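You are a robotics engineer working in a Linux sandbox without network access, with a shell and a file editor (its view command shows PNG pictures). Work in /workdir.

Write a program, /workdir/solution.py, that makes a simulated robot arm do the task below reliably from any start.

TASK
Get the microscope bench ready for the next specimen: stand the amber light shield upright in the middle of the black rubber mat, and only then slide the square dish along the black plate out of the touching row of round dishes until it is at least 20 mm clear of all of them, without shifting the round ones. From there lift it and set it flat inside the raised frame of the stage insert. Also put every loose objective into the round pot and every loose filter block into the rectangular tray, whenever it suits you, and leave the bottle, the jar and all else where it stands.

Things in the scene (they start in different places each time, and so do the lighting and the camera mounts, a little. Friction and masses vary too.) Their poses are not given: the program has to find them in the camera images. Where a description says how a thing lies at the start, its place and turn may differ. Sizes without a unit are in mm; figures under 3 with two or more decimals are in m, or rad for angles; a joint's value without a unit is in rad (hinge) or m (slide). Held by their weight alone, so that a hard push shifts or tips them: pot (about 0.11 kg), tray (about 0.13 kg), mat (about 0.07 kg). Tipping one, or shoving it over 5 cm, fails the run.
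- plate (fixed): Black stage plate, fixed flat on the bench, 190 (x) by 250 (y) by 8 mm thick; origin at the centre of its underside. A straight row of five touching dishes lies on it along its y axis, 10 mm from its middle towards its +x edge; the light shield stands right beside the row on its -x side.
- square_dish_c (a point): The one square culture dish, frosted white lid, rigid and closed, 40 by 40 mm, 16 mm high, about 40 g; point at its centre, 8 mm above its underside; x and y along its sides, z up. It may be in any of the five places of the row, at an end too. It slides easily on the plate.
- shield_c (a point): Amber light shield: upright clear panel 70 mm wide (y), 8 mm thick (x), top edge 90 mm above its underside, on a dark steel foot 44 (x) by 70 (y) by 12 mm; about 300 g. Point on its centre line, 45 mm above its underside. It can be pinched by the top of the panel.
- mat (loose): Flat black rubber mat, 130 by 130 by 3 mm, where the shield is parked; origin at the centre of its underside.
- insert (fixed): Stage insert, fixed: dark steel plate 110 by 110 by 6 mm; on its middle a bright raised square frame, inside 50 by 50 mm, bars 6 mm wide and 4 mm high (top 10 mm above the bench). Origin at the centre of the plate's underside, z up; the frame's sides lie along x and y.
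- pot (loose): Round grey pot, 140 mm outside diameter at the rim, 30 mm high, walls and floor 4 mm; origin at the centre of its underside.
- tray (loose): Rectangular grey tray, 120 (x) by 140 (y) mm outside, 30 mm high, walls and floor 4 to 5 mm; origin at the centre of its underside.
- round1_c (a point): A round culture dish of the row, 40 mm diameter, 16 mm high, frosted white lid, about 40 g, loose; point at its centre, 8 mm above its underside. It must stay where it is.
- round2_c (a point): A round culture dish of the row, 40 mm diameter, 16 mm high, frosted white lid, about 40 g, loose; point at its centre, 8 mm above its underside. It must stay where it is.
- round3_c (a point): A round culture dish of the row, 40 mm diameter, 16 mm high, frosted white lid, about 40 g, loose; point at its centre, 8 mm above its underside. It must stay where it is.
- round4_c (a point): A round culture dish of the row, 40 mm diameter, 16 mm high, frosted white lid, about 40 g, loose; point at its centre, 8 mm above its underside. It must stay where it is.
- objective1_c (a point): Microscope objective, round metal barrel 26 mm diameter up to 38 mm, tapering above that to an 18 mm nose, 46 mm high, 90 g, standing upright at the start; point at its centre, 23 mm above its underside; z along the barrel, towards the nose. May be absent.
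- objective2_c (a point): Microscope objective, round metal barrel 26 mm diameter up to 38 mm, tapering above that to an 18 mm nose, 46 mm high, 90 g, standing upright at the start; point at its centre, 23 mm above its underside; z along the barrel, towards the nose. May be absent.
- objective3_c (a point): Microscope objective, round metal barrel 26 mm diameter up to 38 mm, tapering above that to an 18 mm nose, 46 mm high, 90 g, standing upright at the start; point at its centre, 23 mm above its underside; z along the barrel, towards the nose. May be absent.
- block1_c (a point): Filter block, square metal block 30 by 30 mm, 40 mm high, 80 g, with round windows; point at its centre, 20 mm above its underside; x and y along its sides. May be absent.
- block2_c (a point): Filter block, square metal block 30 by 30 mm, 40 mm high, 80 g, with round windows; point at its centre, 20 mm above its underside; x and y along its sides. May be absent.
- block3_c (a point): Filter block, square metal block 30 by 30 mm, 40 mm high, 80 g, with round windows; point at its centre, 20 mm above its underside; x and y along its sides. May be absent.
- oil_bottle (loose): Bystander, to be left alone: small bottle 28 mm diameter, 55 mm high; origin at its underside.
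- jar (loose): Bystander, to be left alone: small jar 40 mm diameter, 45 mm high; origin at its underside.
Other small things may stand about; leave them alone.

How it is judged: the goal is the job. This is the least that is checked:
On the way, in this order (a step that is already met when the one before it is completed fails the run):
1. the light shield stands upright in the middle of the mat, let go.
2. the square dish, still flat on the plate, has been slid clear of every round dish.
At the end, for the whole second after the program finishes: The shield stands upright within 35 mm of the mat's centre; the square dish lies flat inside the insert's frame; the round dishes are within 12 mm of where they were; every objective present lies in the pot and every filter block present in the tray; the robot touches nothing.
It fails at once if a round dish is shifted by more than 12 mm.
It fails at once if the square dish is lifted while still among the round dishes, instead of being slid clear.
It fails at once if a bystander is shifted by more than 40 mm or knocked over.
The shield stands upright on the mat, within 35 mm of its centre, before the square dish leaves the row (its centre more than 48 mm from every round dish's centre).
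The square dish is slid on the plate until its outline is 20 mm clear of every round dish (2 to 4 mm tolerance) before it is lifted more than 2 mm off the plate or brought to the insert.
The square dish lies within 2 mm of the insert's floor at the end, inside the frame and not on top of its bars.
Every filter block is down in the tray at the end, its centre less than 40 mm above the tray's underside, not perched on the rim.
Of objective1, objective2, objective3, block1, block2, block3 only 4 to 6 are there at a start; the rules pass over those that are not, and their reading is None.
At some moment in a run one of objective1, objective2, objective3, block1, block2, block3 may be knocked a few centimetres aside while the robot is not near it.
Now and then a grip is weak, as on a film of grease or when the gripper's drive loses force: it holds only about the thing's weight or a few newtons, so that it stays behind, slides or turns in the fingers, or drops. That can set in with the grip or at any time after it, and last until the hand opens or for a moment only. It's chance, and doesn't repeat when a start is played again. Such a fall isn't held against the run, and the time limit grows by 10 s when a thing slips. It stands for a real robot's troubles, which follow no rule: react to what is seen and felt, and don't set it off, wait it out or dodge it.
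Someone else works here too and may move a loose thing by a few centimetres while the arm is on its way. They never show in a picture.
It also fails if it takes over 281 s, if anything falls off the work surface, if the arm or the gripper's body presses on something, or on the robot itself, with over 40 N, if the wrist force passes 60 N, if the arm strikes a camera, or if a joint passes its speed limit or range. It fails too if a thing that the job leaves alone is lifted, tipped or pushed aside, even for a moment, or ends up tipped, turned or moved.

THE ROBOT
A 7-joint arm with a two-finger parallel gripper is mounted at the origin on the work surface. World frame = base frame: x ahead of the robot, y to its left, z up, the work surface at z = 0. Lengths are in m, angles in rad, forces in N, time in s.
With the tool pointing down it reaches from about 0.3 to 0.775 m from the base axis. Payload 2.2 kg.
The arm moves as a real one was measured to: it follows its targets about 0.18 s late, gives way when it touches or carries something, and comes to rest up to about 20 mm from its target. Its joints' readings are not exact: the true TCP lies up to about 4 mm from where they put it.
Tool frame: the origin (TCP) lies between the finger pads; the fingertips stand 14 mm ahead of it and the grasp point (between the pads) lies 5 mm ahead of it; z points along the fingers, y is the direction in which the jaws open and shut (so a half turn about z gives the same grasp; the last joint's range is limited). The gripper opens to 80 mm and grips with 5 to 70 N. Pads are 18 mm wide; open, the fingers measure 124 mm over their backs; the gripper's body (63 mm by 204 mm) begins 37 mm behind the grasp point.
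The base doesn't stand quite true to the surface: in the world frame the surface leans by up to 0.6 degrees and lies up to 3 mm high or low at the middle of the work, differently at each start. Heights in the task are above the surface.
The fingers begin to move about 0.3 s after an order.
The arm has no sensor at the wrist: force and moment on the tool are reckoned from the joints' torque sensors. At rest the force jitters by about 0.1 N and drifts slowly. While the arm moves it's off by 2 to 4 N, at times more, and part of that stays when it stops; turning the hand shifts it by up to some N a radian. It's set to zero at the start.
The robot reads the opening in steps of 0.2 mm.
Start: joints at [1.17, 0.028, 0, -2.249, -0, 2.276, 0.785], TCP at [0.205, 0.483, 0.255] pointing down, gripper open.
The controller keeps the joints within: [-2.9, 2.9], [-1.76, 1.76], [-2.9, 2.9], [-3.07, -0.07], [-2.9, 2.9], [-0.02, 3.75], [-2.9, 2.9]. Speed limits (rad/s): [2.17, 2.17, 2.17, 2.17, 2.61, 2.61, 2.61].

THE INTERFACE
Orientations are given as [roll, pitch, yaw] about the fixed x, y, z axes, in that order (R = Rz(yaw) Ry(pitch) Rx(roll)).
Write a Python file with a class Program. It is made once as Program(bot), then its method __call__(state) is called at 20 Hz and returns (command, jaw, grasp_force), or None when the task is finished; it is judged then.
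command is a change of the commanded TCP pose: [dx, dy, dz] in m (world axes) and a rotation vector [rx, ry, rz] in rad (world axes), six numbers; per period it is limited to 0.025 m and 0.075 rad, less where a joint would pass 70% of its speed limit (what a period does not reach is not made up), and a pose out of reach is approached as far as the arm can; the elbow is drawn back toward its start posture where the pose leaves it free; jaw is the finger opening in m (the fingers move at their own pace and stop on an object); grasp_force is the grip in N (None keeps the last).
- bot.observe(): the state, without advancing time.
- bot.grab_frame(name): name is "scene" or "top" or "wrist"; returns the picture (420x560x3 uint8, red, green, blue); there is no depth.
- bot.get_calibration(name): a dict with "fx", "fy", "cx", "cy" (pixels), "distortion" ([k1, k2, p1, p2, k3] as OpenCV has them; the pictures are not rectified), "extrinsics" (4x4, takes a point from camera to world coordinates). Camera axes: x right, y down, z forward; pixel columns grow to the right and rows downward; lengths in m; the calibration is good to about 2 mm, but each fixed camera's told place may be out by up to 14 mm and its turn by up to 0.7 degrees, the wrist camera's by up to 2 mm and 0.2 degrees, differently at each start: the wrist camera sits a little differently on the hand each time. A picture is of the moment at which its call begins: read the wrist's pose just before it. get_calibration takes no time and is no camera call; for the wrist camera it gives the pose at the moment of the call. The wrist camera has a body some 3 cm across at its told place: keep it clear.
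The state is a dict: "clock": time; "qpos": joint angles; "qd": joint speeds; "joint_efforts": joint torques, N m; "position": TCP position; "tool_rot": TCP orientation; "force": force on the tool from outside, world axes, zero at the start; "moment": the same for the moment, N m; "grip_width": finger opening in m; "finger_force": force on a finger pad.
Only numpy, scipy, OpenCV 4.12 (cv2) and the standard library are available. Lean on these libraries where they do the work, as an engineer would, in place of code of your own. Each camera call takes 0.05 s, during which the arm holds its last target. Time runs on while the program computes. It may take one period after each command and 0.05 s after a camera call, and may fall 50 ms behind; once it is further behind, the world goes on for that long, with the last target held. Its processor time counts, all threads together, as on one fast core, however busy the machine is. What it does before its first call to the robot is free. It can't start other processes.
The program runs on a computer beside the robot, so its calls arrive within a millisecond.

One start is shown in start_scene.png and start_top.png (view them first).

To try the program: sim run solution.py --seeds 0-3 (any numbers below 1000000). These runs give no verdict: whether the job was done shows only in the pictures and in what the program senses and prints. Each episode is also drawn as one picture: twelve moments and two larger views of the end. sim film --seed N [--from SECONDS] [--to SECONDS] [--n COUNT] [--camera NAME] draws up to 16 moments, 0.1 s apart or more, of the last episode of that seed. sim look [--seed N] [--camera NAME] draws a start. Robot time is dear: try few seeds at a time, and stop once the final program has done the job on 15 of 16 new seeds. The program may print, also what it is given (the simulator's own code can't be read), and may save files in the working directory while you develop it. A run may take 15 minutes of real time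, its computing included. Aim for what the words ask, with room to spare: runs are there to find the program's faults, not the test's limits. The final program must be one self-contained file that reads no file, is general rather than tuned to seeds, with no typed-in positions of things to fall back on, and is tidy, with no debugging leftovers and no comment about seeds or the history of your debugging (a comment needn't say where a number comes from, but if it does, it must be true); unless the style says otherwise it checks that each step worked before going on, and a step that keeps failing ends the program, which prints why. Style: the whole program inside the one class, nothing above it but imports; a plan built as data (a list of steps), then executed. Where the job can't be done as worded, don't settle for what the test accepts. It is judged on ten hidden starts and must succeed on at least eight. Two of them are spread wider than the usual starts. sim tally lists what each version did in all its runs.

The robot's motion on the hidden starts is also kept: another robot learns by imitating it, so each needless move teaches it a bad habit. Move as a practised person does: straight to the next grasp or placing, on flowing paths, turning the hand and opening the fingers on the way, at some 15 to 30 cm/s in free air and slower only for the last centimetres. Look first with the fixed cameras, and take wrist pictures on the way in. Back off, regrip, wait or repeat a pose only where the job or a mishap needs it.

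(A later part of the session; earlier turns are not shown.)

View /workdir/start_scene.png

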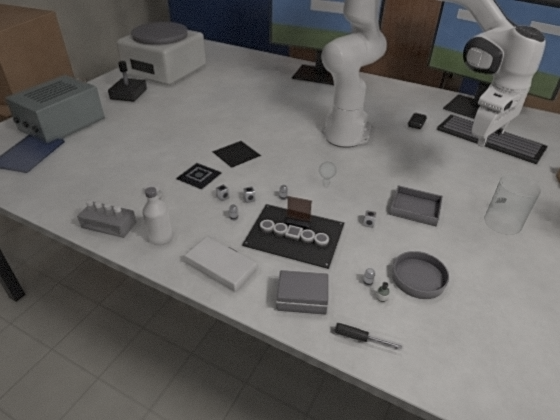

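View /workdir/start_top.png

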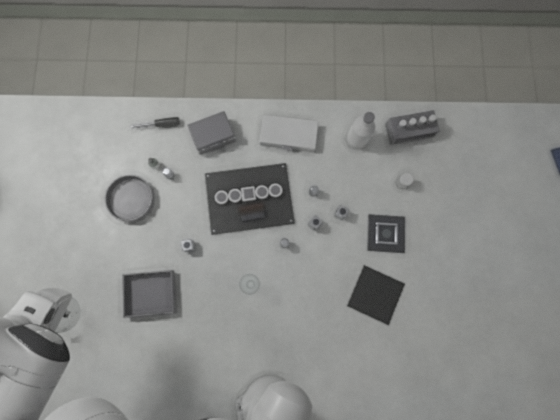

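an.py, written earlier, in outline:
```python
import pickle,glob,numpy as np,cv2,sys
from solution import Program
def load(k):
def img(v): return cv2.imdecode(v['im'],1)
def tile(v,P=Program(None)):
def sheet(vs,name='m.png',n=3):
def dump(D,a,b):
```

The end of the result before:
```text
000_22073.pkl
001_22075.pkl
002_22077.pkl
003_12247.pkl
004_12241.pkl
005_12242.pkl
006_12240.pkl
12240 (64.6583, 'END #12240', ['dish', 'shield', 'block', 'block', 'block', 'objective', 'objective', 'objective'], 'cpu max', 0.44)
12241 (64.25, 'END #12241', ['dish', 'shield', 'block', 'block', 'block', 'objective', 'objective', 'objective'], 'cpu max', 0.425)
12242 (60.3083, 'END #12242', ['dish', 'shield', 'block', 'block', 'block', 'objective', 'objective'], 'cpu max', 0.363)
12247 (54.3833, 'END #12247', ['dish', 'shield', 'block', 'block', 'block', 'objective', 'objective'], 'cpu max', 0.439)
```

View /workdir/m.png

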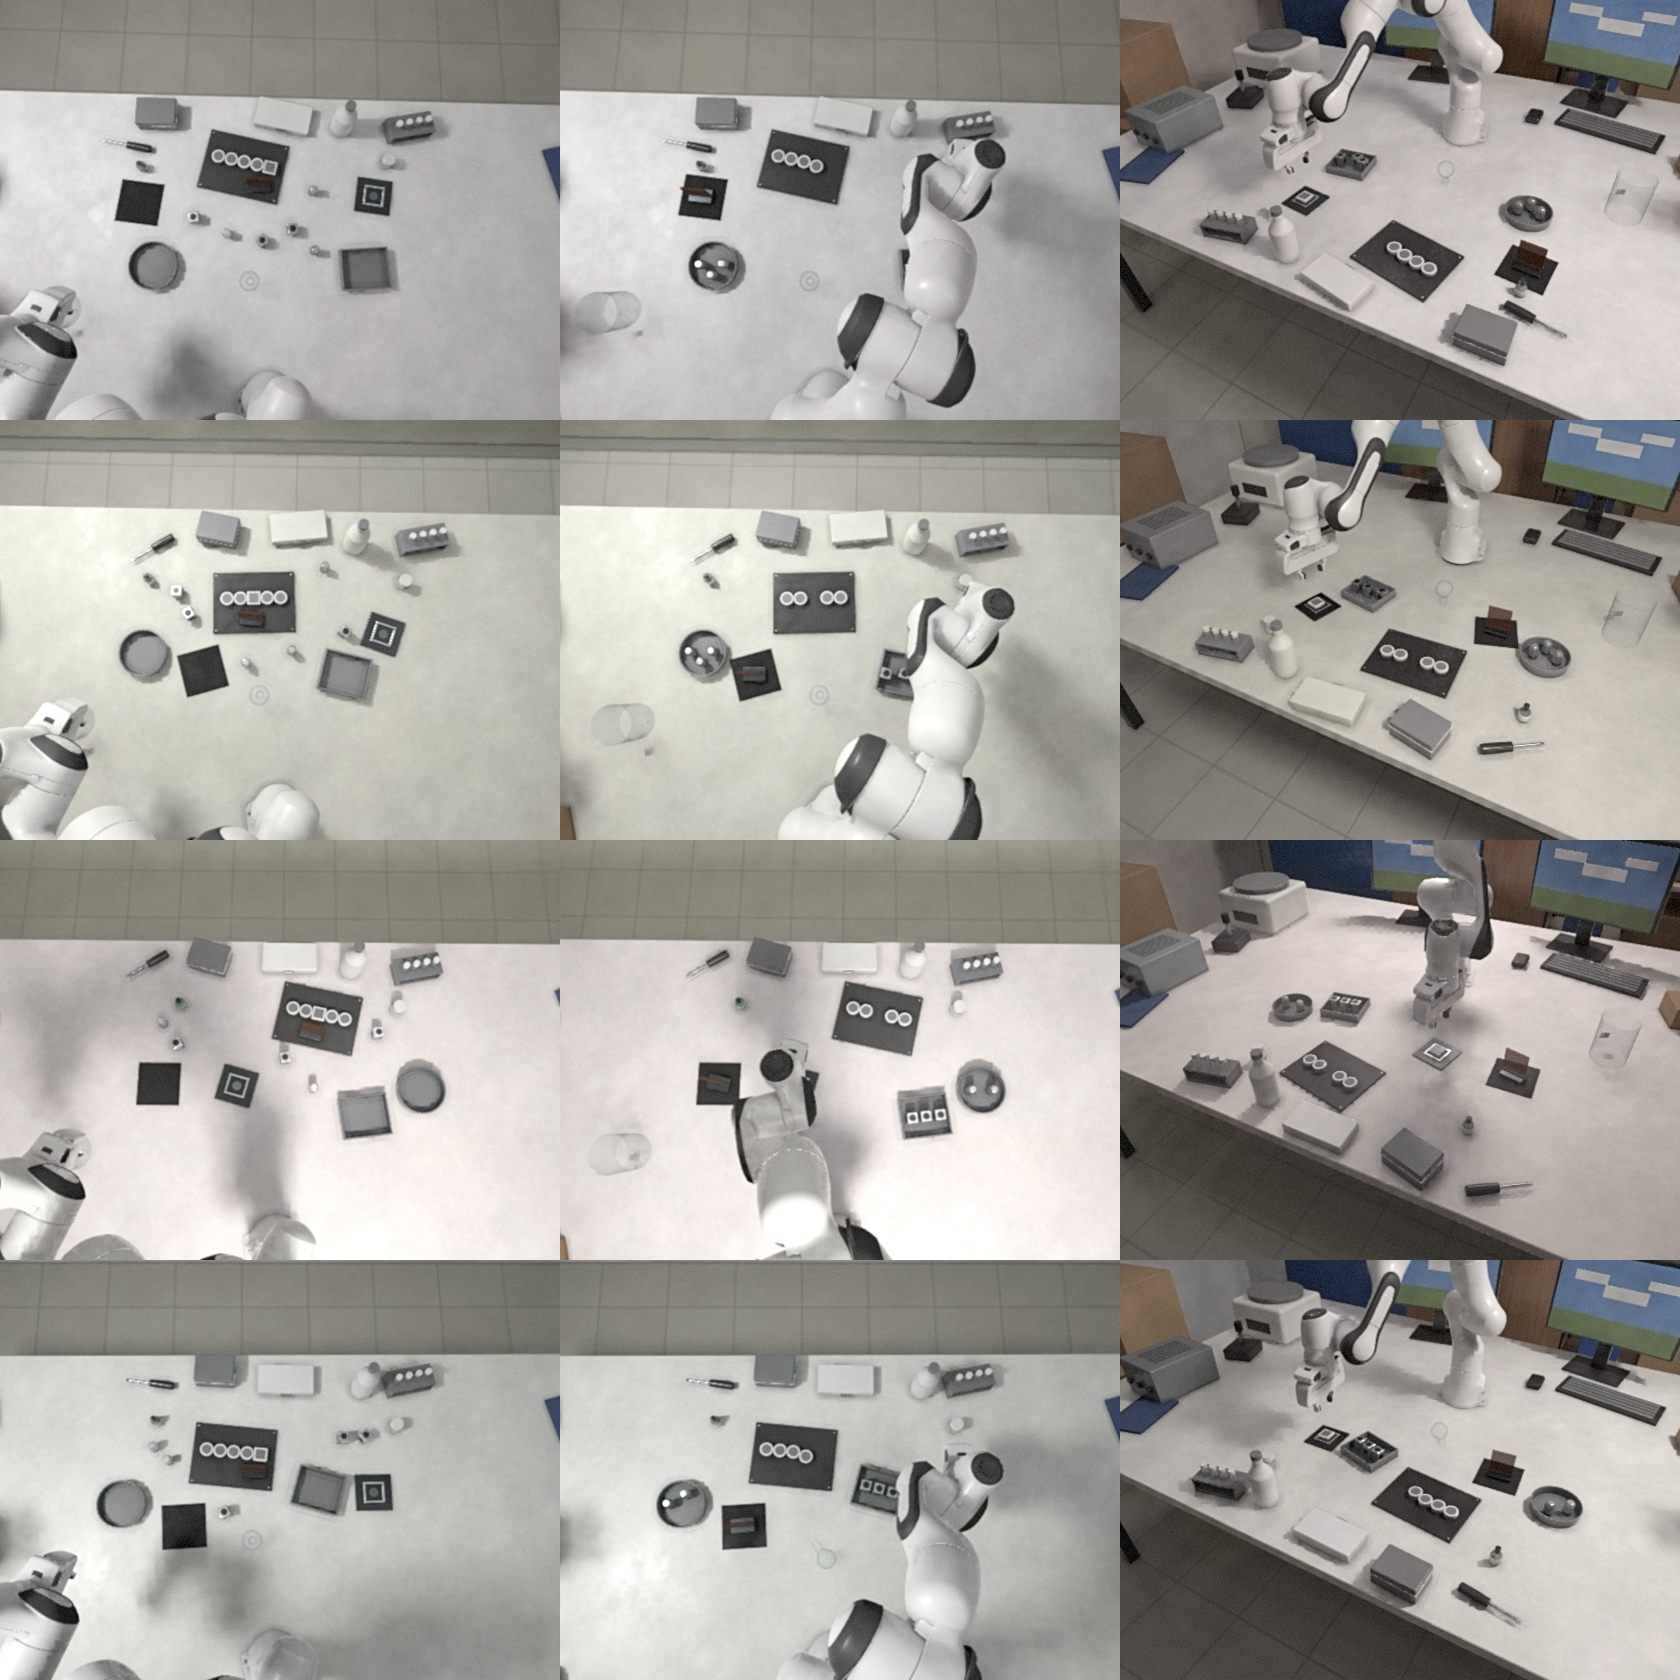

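```bash
cd /workdir && cat > z.py <<'E'
from an import *
rows=[]
for k in (12240,12247):
    D=load(k); T=[v for v in D['V'] if v['name']=='top']; S=[v for v in D['V'] if v['name']=='scene']
    a=[cv2.resize(cv2.convertScaleAbs(img(v)[...,::-1],alpha=1.3)[130:330,170:330],None,fx=3,fy=3,interpolation=cv2.INTER_CUBIC) for v in (T[0],T[-1])]
    a+=[cv2.resize(cv2.convertScaleAbs(img(v)[...,::-1],alpha=1.3)[110:210,280:360],None,fx=6,fy=6,interpolation=cv2.INTER_CUBIC) for v in (S[0],S[-1])]
    rows.append(np.hstack(a))
    for e in D['E']: print(*e)
    print([(s,p*1000) for s,p in D['things']])
cv2.imwrite('m.png',np.vstack(rows))
E
python3 z.py
```

View /workdir/m.png

View /workdir/pics/film_51_5.png

```text
0.0 survey bot blo blo blo obj obj jar obj?
8.1   jump mat [ 25.  -10.3  -0.3  -1.8]
10.9 shield grasp@6.5 [ 0.3 -0.9  0.2  0.3] w 7.7 grip [ -1.2  -0.7 -83.3 -91. ] rel [ 0.   0.1 -4.5  0. ] at [-0.5  4.9  2.8]
18.2583 block grasp@13.7 [-0.1  0.2  0.4 -0. ] w 29.7 grip [  0.    0.  -31.4 -90. ] rel [ 0.7 -0.7 -0.1 -0.1] at [ 1.  39.4  4.5]
22.1   jump tray [-3.  20.   0.5 -0.2]
22.4083   jump tray [  2.5 -19.7  -0.    0.2]
25.0083 block grasp@21.1 [ 0.2 -0.4  0.4  0. ] w 29.7 grip [  0.    0.  -31.4 -90. ] rel [ 1.  -0.7 -0.1  0. ] at [  1.  -40.    4.5]
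32.3083 objective grasp@27.8 [ 0.6 -0.3  0.4  0. ] w 25.2 grip [  0.    0.  -31.4 -90. ] rel [1.1 0.7 0.8 0.2] at [  2.3 -31.    3.9]
38.7083 objective grasp@35.1 [-0.1  0.5  0.4  0. ] w 25.2 grip [  0.    0.  -31.4 -90. ] rel [0.9 0.7 1.  0.1] at [ 2.  33.   4.8]
46.4583 block grasp@42.3 [0.5 0.9 0.3 0. ] w 29.7 grip [  0.    0.  -31.3 -90. ] rel [ 0.8 -0.6 -0.4 -0.1] at [ 1.  -0.9  3.8]
54.4583 objective grasp@49.6 [ 0.1 -0.   0.9  0.1] w 25.2 grip [  0.    0.  -31.9 -90. ] rel [1.  0.8 0.9 0. ] at [-29.8   0.3   4.3]
59.8583   slide min [-63.   -0.   -0.4] max [0.9 1.3 0.1]
63.7583 dish grasp@58.5 [ 0.2  0.1  1.1 -0.1] w 39.7 grip [  0.    0.  -21.2 -90. ] rel [ 1.  -0.6  0.9  0.1] at [1.2 0.4 7.4]
64.6583 END #12240 ['dish', 'shield', 'block', 'block', 'block', 'objective', 'objective', 'objective'] cpu max 0.44
[('plate', array([ 672.6,   81.8,   -2.9, -237.5])), ('mat', array([ 571.4,  385.7,    0.6, -145.2])), ('insert', array([ 582.8, -315.2,   -5.3, -158.6])), ('pot', array([361.1, 341.8,  -0.3,   0. ])), ('tray', array([ 361.6, -277.5,   -3.5,   47.6])), ('dish', array([ 584.1, -315.1,    2.1, -157.1])), ('round', array([ 672.1,   40. ,    7.2, -205. ])), ('round', array([ 681.3,   79.3,    7.3, -205. ])), ('round', array([ 689.3,  120.7,    7.9, -205. ])), ('round', array([ 697.2,  158.8,    8.1, -205. ])), ('shield', array([ 571.5,  390.6,    3.4, -125. ])), ('bottle', array([656.7, 386.4,   0. ,   0. ])), ('block', array([ 362.6, -278.4,    0.2,   67.5])), ('block', array([ 364.8, -318. ,    0.9,   52.1])), ('block', array([ 359.2, -239.6,    0.9,   15. ])), ('objective', array([364.8, 377.4,   2.8,   0.9])), ('objective', array([368.3, 313.9,   1.8,   2.9])), ('jar', array([ 689.2, -358.6,    0. ,    0. ])), ('objective', array([  331.2,   342.1,     4.1, -1570.3]))]
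0.0 survey bot blo blo blo jar obj obj
10.2 shield grasp@6.1 [0.1 0.7 0.6 0.2] w 7.7 grip [ -0.5   0.7 -78.9 -92.4] rel [ 0.  -0.4 -6.1 -0. ] at [ 1.2 -0.6  2.5]
16.95 objective grasp@13.1 [-0.   0.4  1.2 -0. ] w 25.2 grip [  0.    0.  -32.2 -90. ] rel [ 0.4  0.  -2.7  0.1] at [ 1.3 32.   3.6]
23.05 objective grasp@19.9 [-0.   0.3  1.1 -0.1] w 25.2 grip [   0.     0.   -32.1 -180. ] rel [ 0.5 -0.3 -0.7 -0.1] at [ 28.1 -15.    3.4]
32.05 block grasp@26.4 [ 0.   1.2  0.3 -0. ] w 29.7 grip [  0.    0.  -30.6 -90. ] rel [ 1.   0.4 -1.7 -0.1] at [ 1.3 41.   4.4]
38.7583 block grasp@35.2 [0.2 0.5 1.1 0.1] w 29.7 grip [  0.    0.  -32.1  -0. ] rel [ 0.5  0.1  0.3 -0.3] at [  1.8 -39.2   4.8]
45.6333 block grasp@41.9 [ 0.2 -0.3  1.1  0.2] w 29.7 grip [  0.    0.  -32.1  -0. ] rel [-0.1 -0.2 -0.7  0. ] at [1.5 1.9 4.6]
49.6833   slide min [-60.1  -0.2  -0.2] max [0.7 2.3 0.1]
53.6333 dish grasp@48.3 [ 0.1 -0.4  0.6  0.1] w 39.7 grip [  0.    0.  -20.9 -90. ] rel [ 1.1 -0.5  0.9  0.2] at [ 1.6 -0.1  6.6]
54.3833 END #12247 ['dish', 'shield', 'block', 'block', 'block', 'objective', 'objective'] cpu max 0.439
[('plate', array([ 575.1,  113.4,   -3.1, -136.9])), ('mat', array([365.7, 263.3,  -1.6,  18.9])), ('insert', array([ 458. , -301.3,   -6.3,  -22.9])), ('pot', array([430.7, 442.1,   0.5,  -0. ])), ('tray', array([ 465.3, -132.8,   -3.3, -307.6])), ('dish', array([ 459.6, -301.4,    0.3,  -23. ])), ('round', array([ 580.9,   74.1,    5.1, -109.4])), ('round', array([ 584.5,  113.7,    5.1, -109.4])), ('round', array([ 589.3,  151.6,    7.6, -109.4])), ('round', array([ 592.8,  189. ,    5.9, -109.4])), ('shield', array([367.1, 263.7,   1.2,  45.2])), ('bottle', array([677.8, 345.1,   0. ,   0. ])), ('block', array([ 455.3, -172.4,    0.3, 1290.5])), ('block', array([ 479.2,  -95.6,    0.2, -279.8])), ('block', array([ 467.8, -133.5,    0.8, 1251.7])), ('jar', array([ 655.3, -379.9,    0. ,    0. ])), ('objective', array([433.1, 475.1,   4. ,   2. ])), ('objective', array([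 458.8,  427.1,    3.9, -524.7]))]
```

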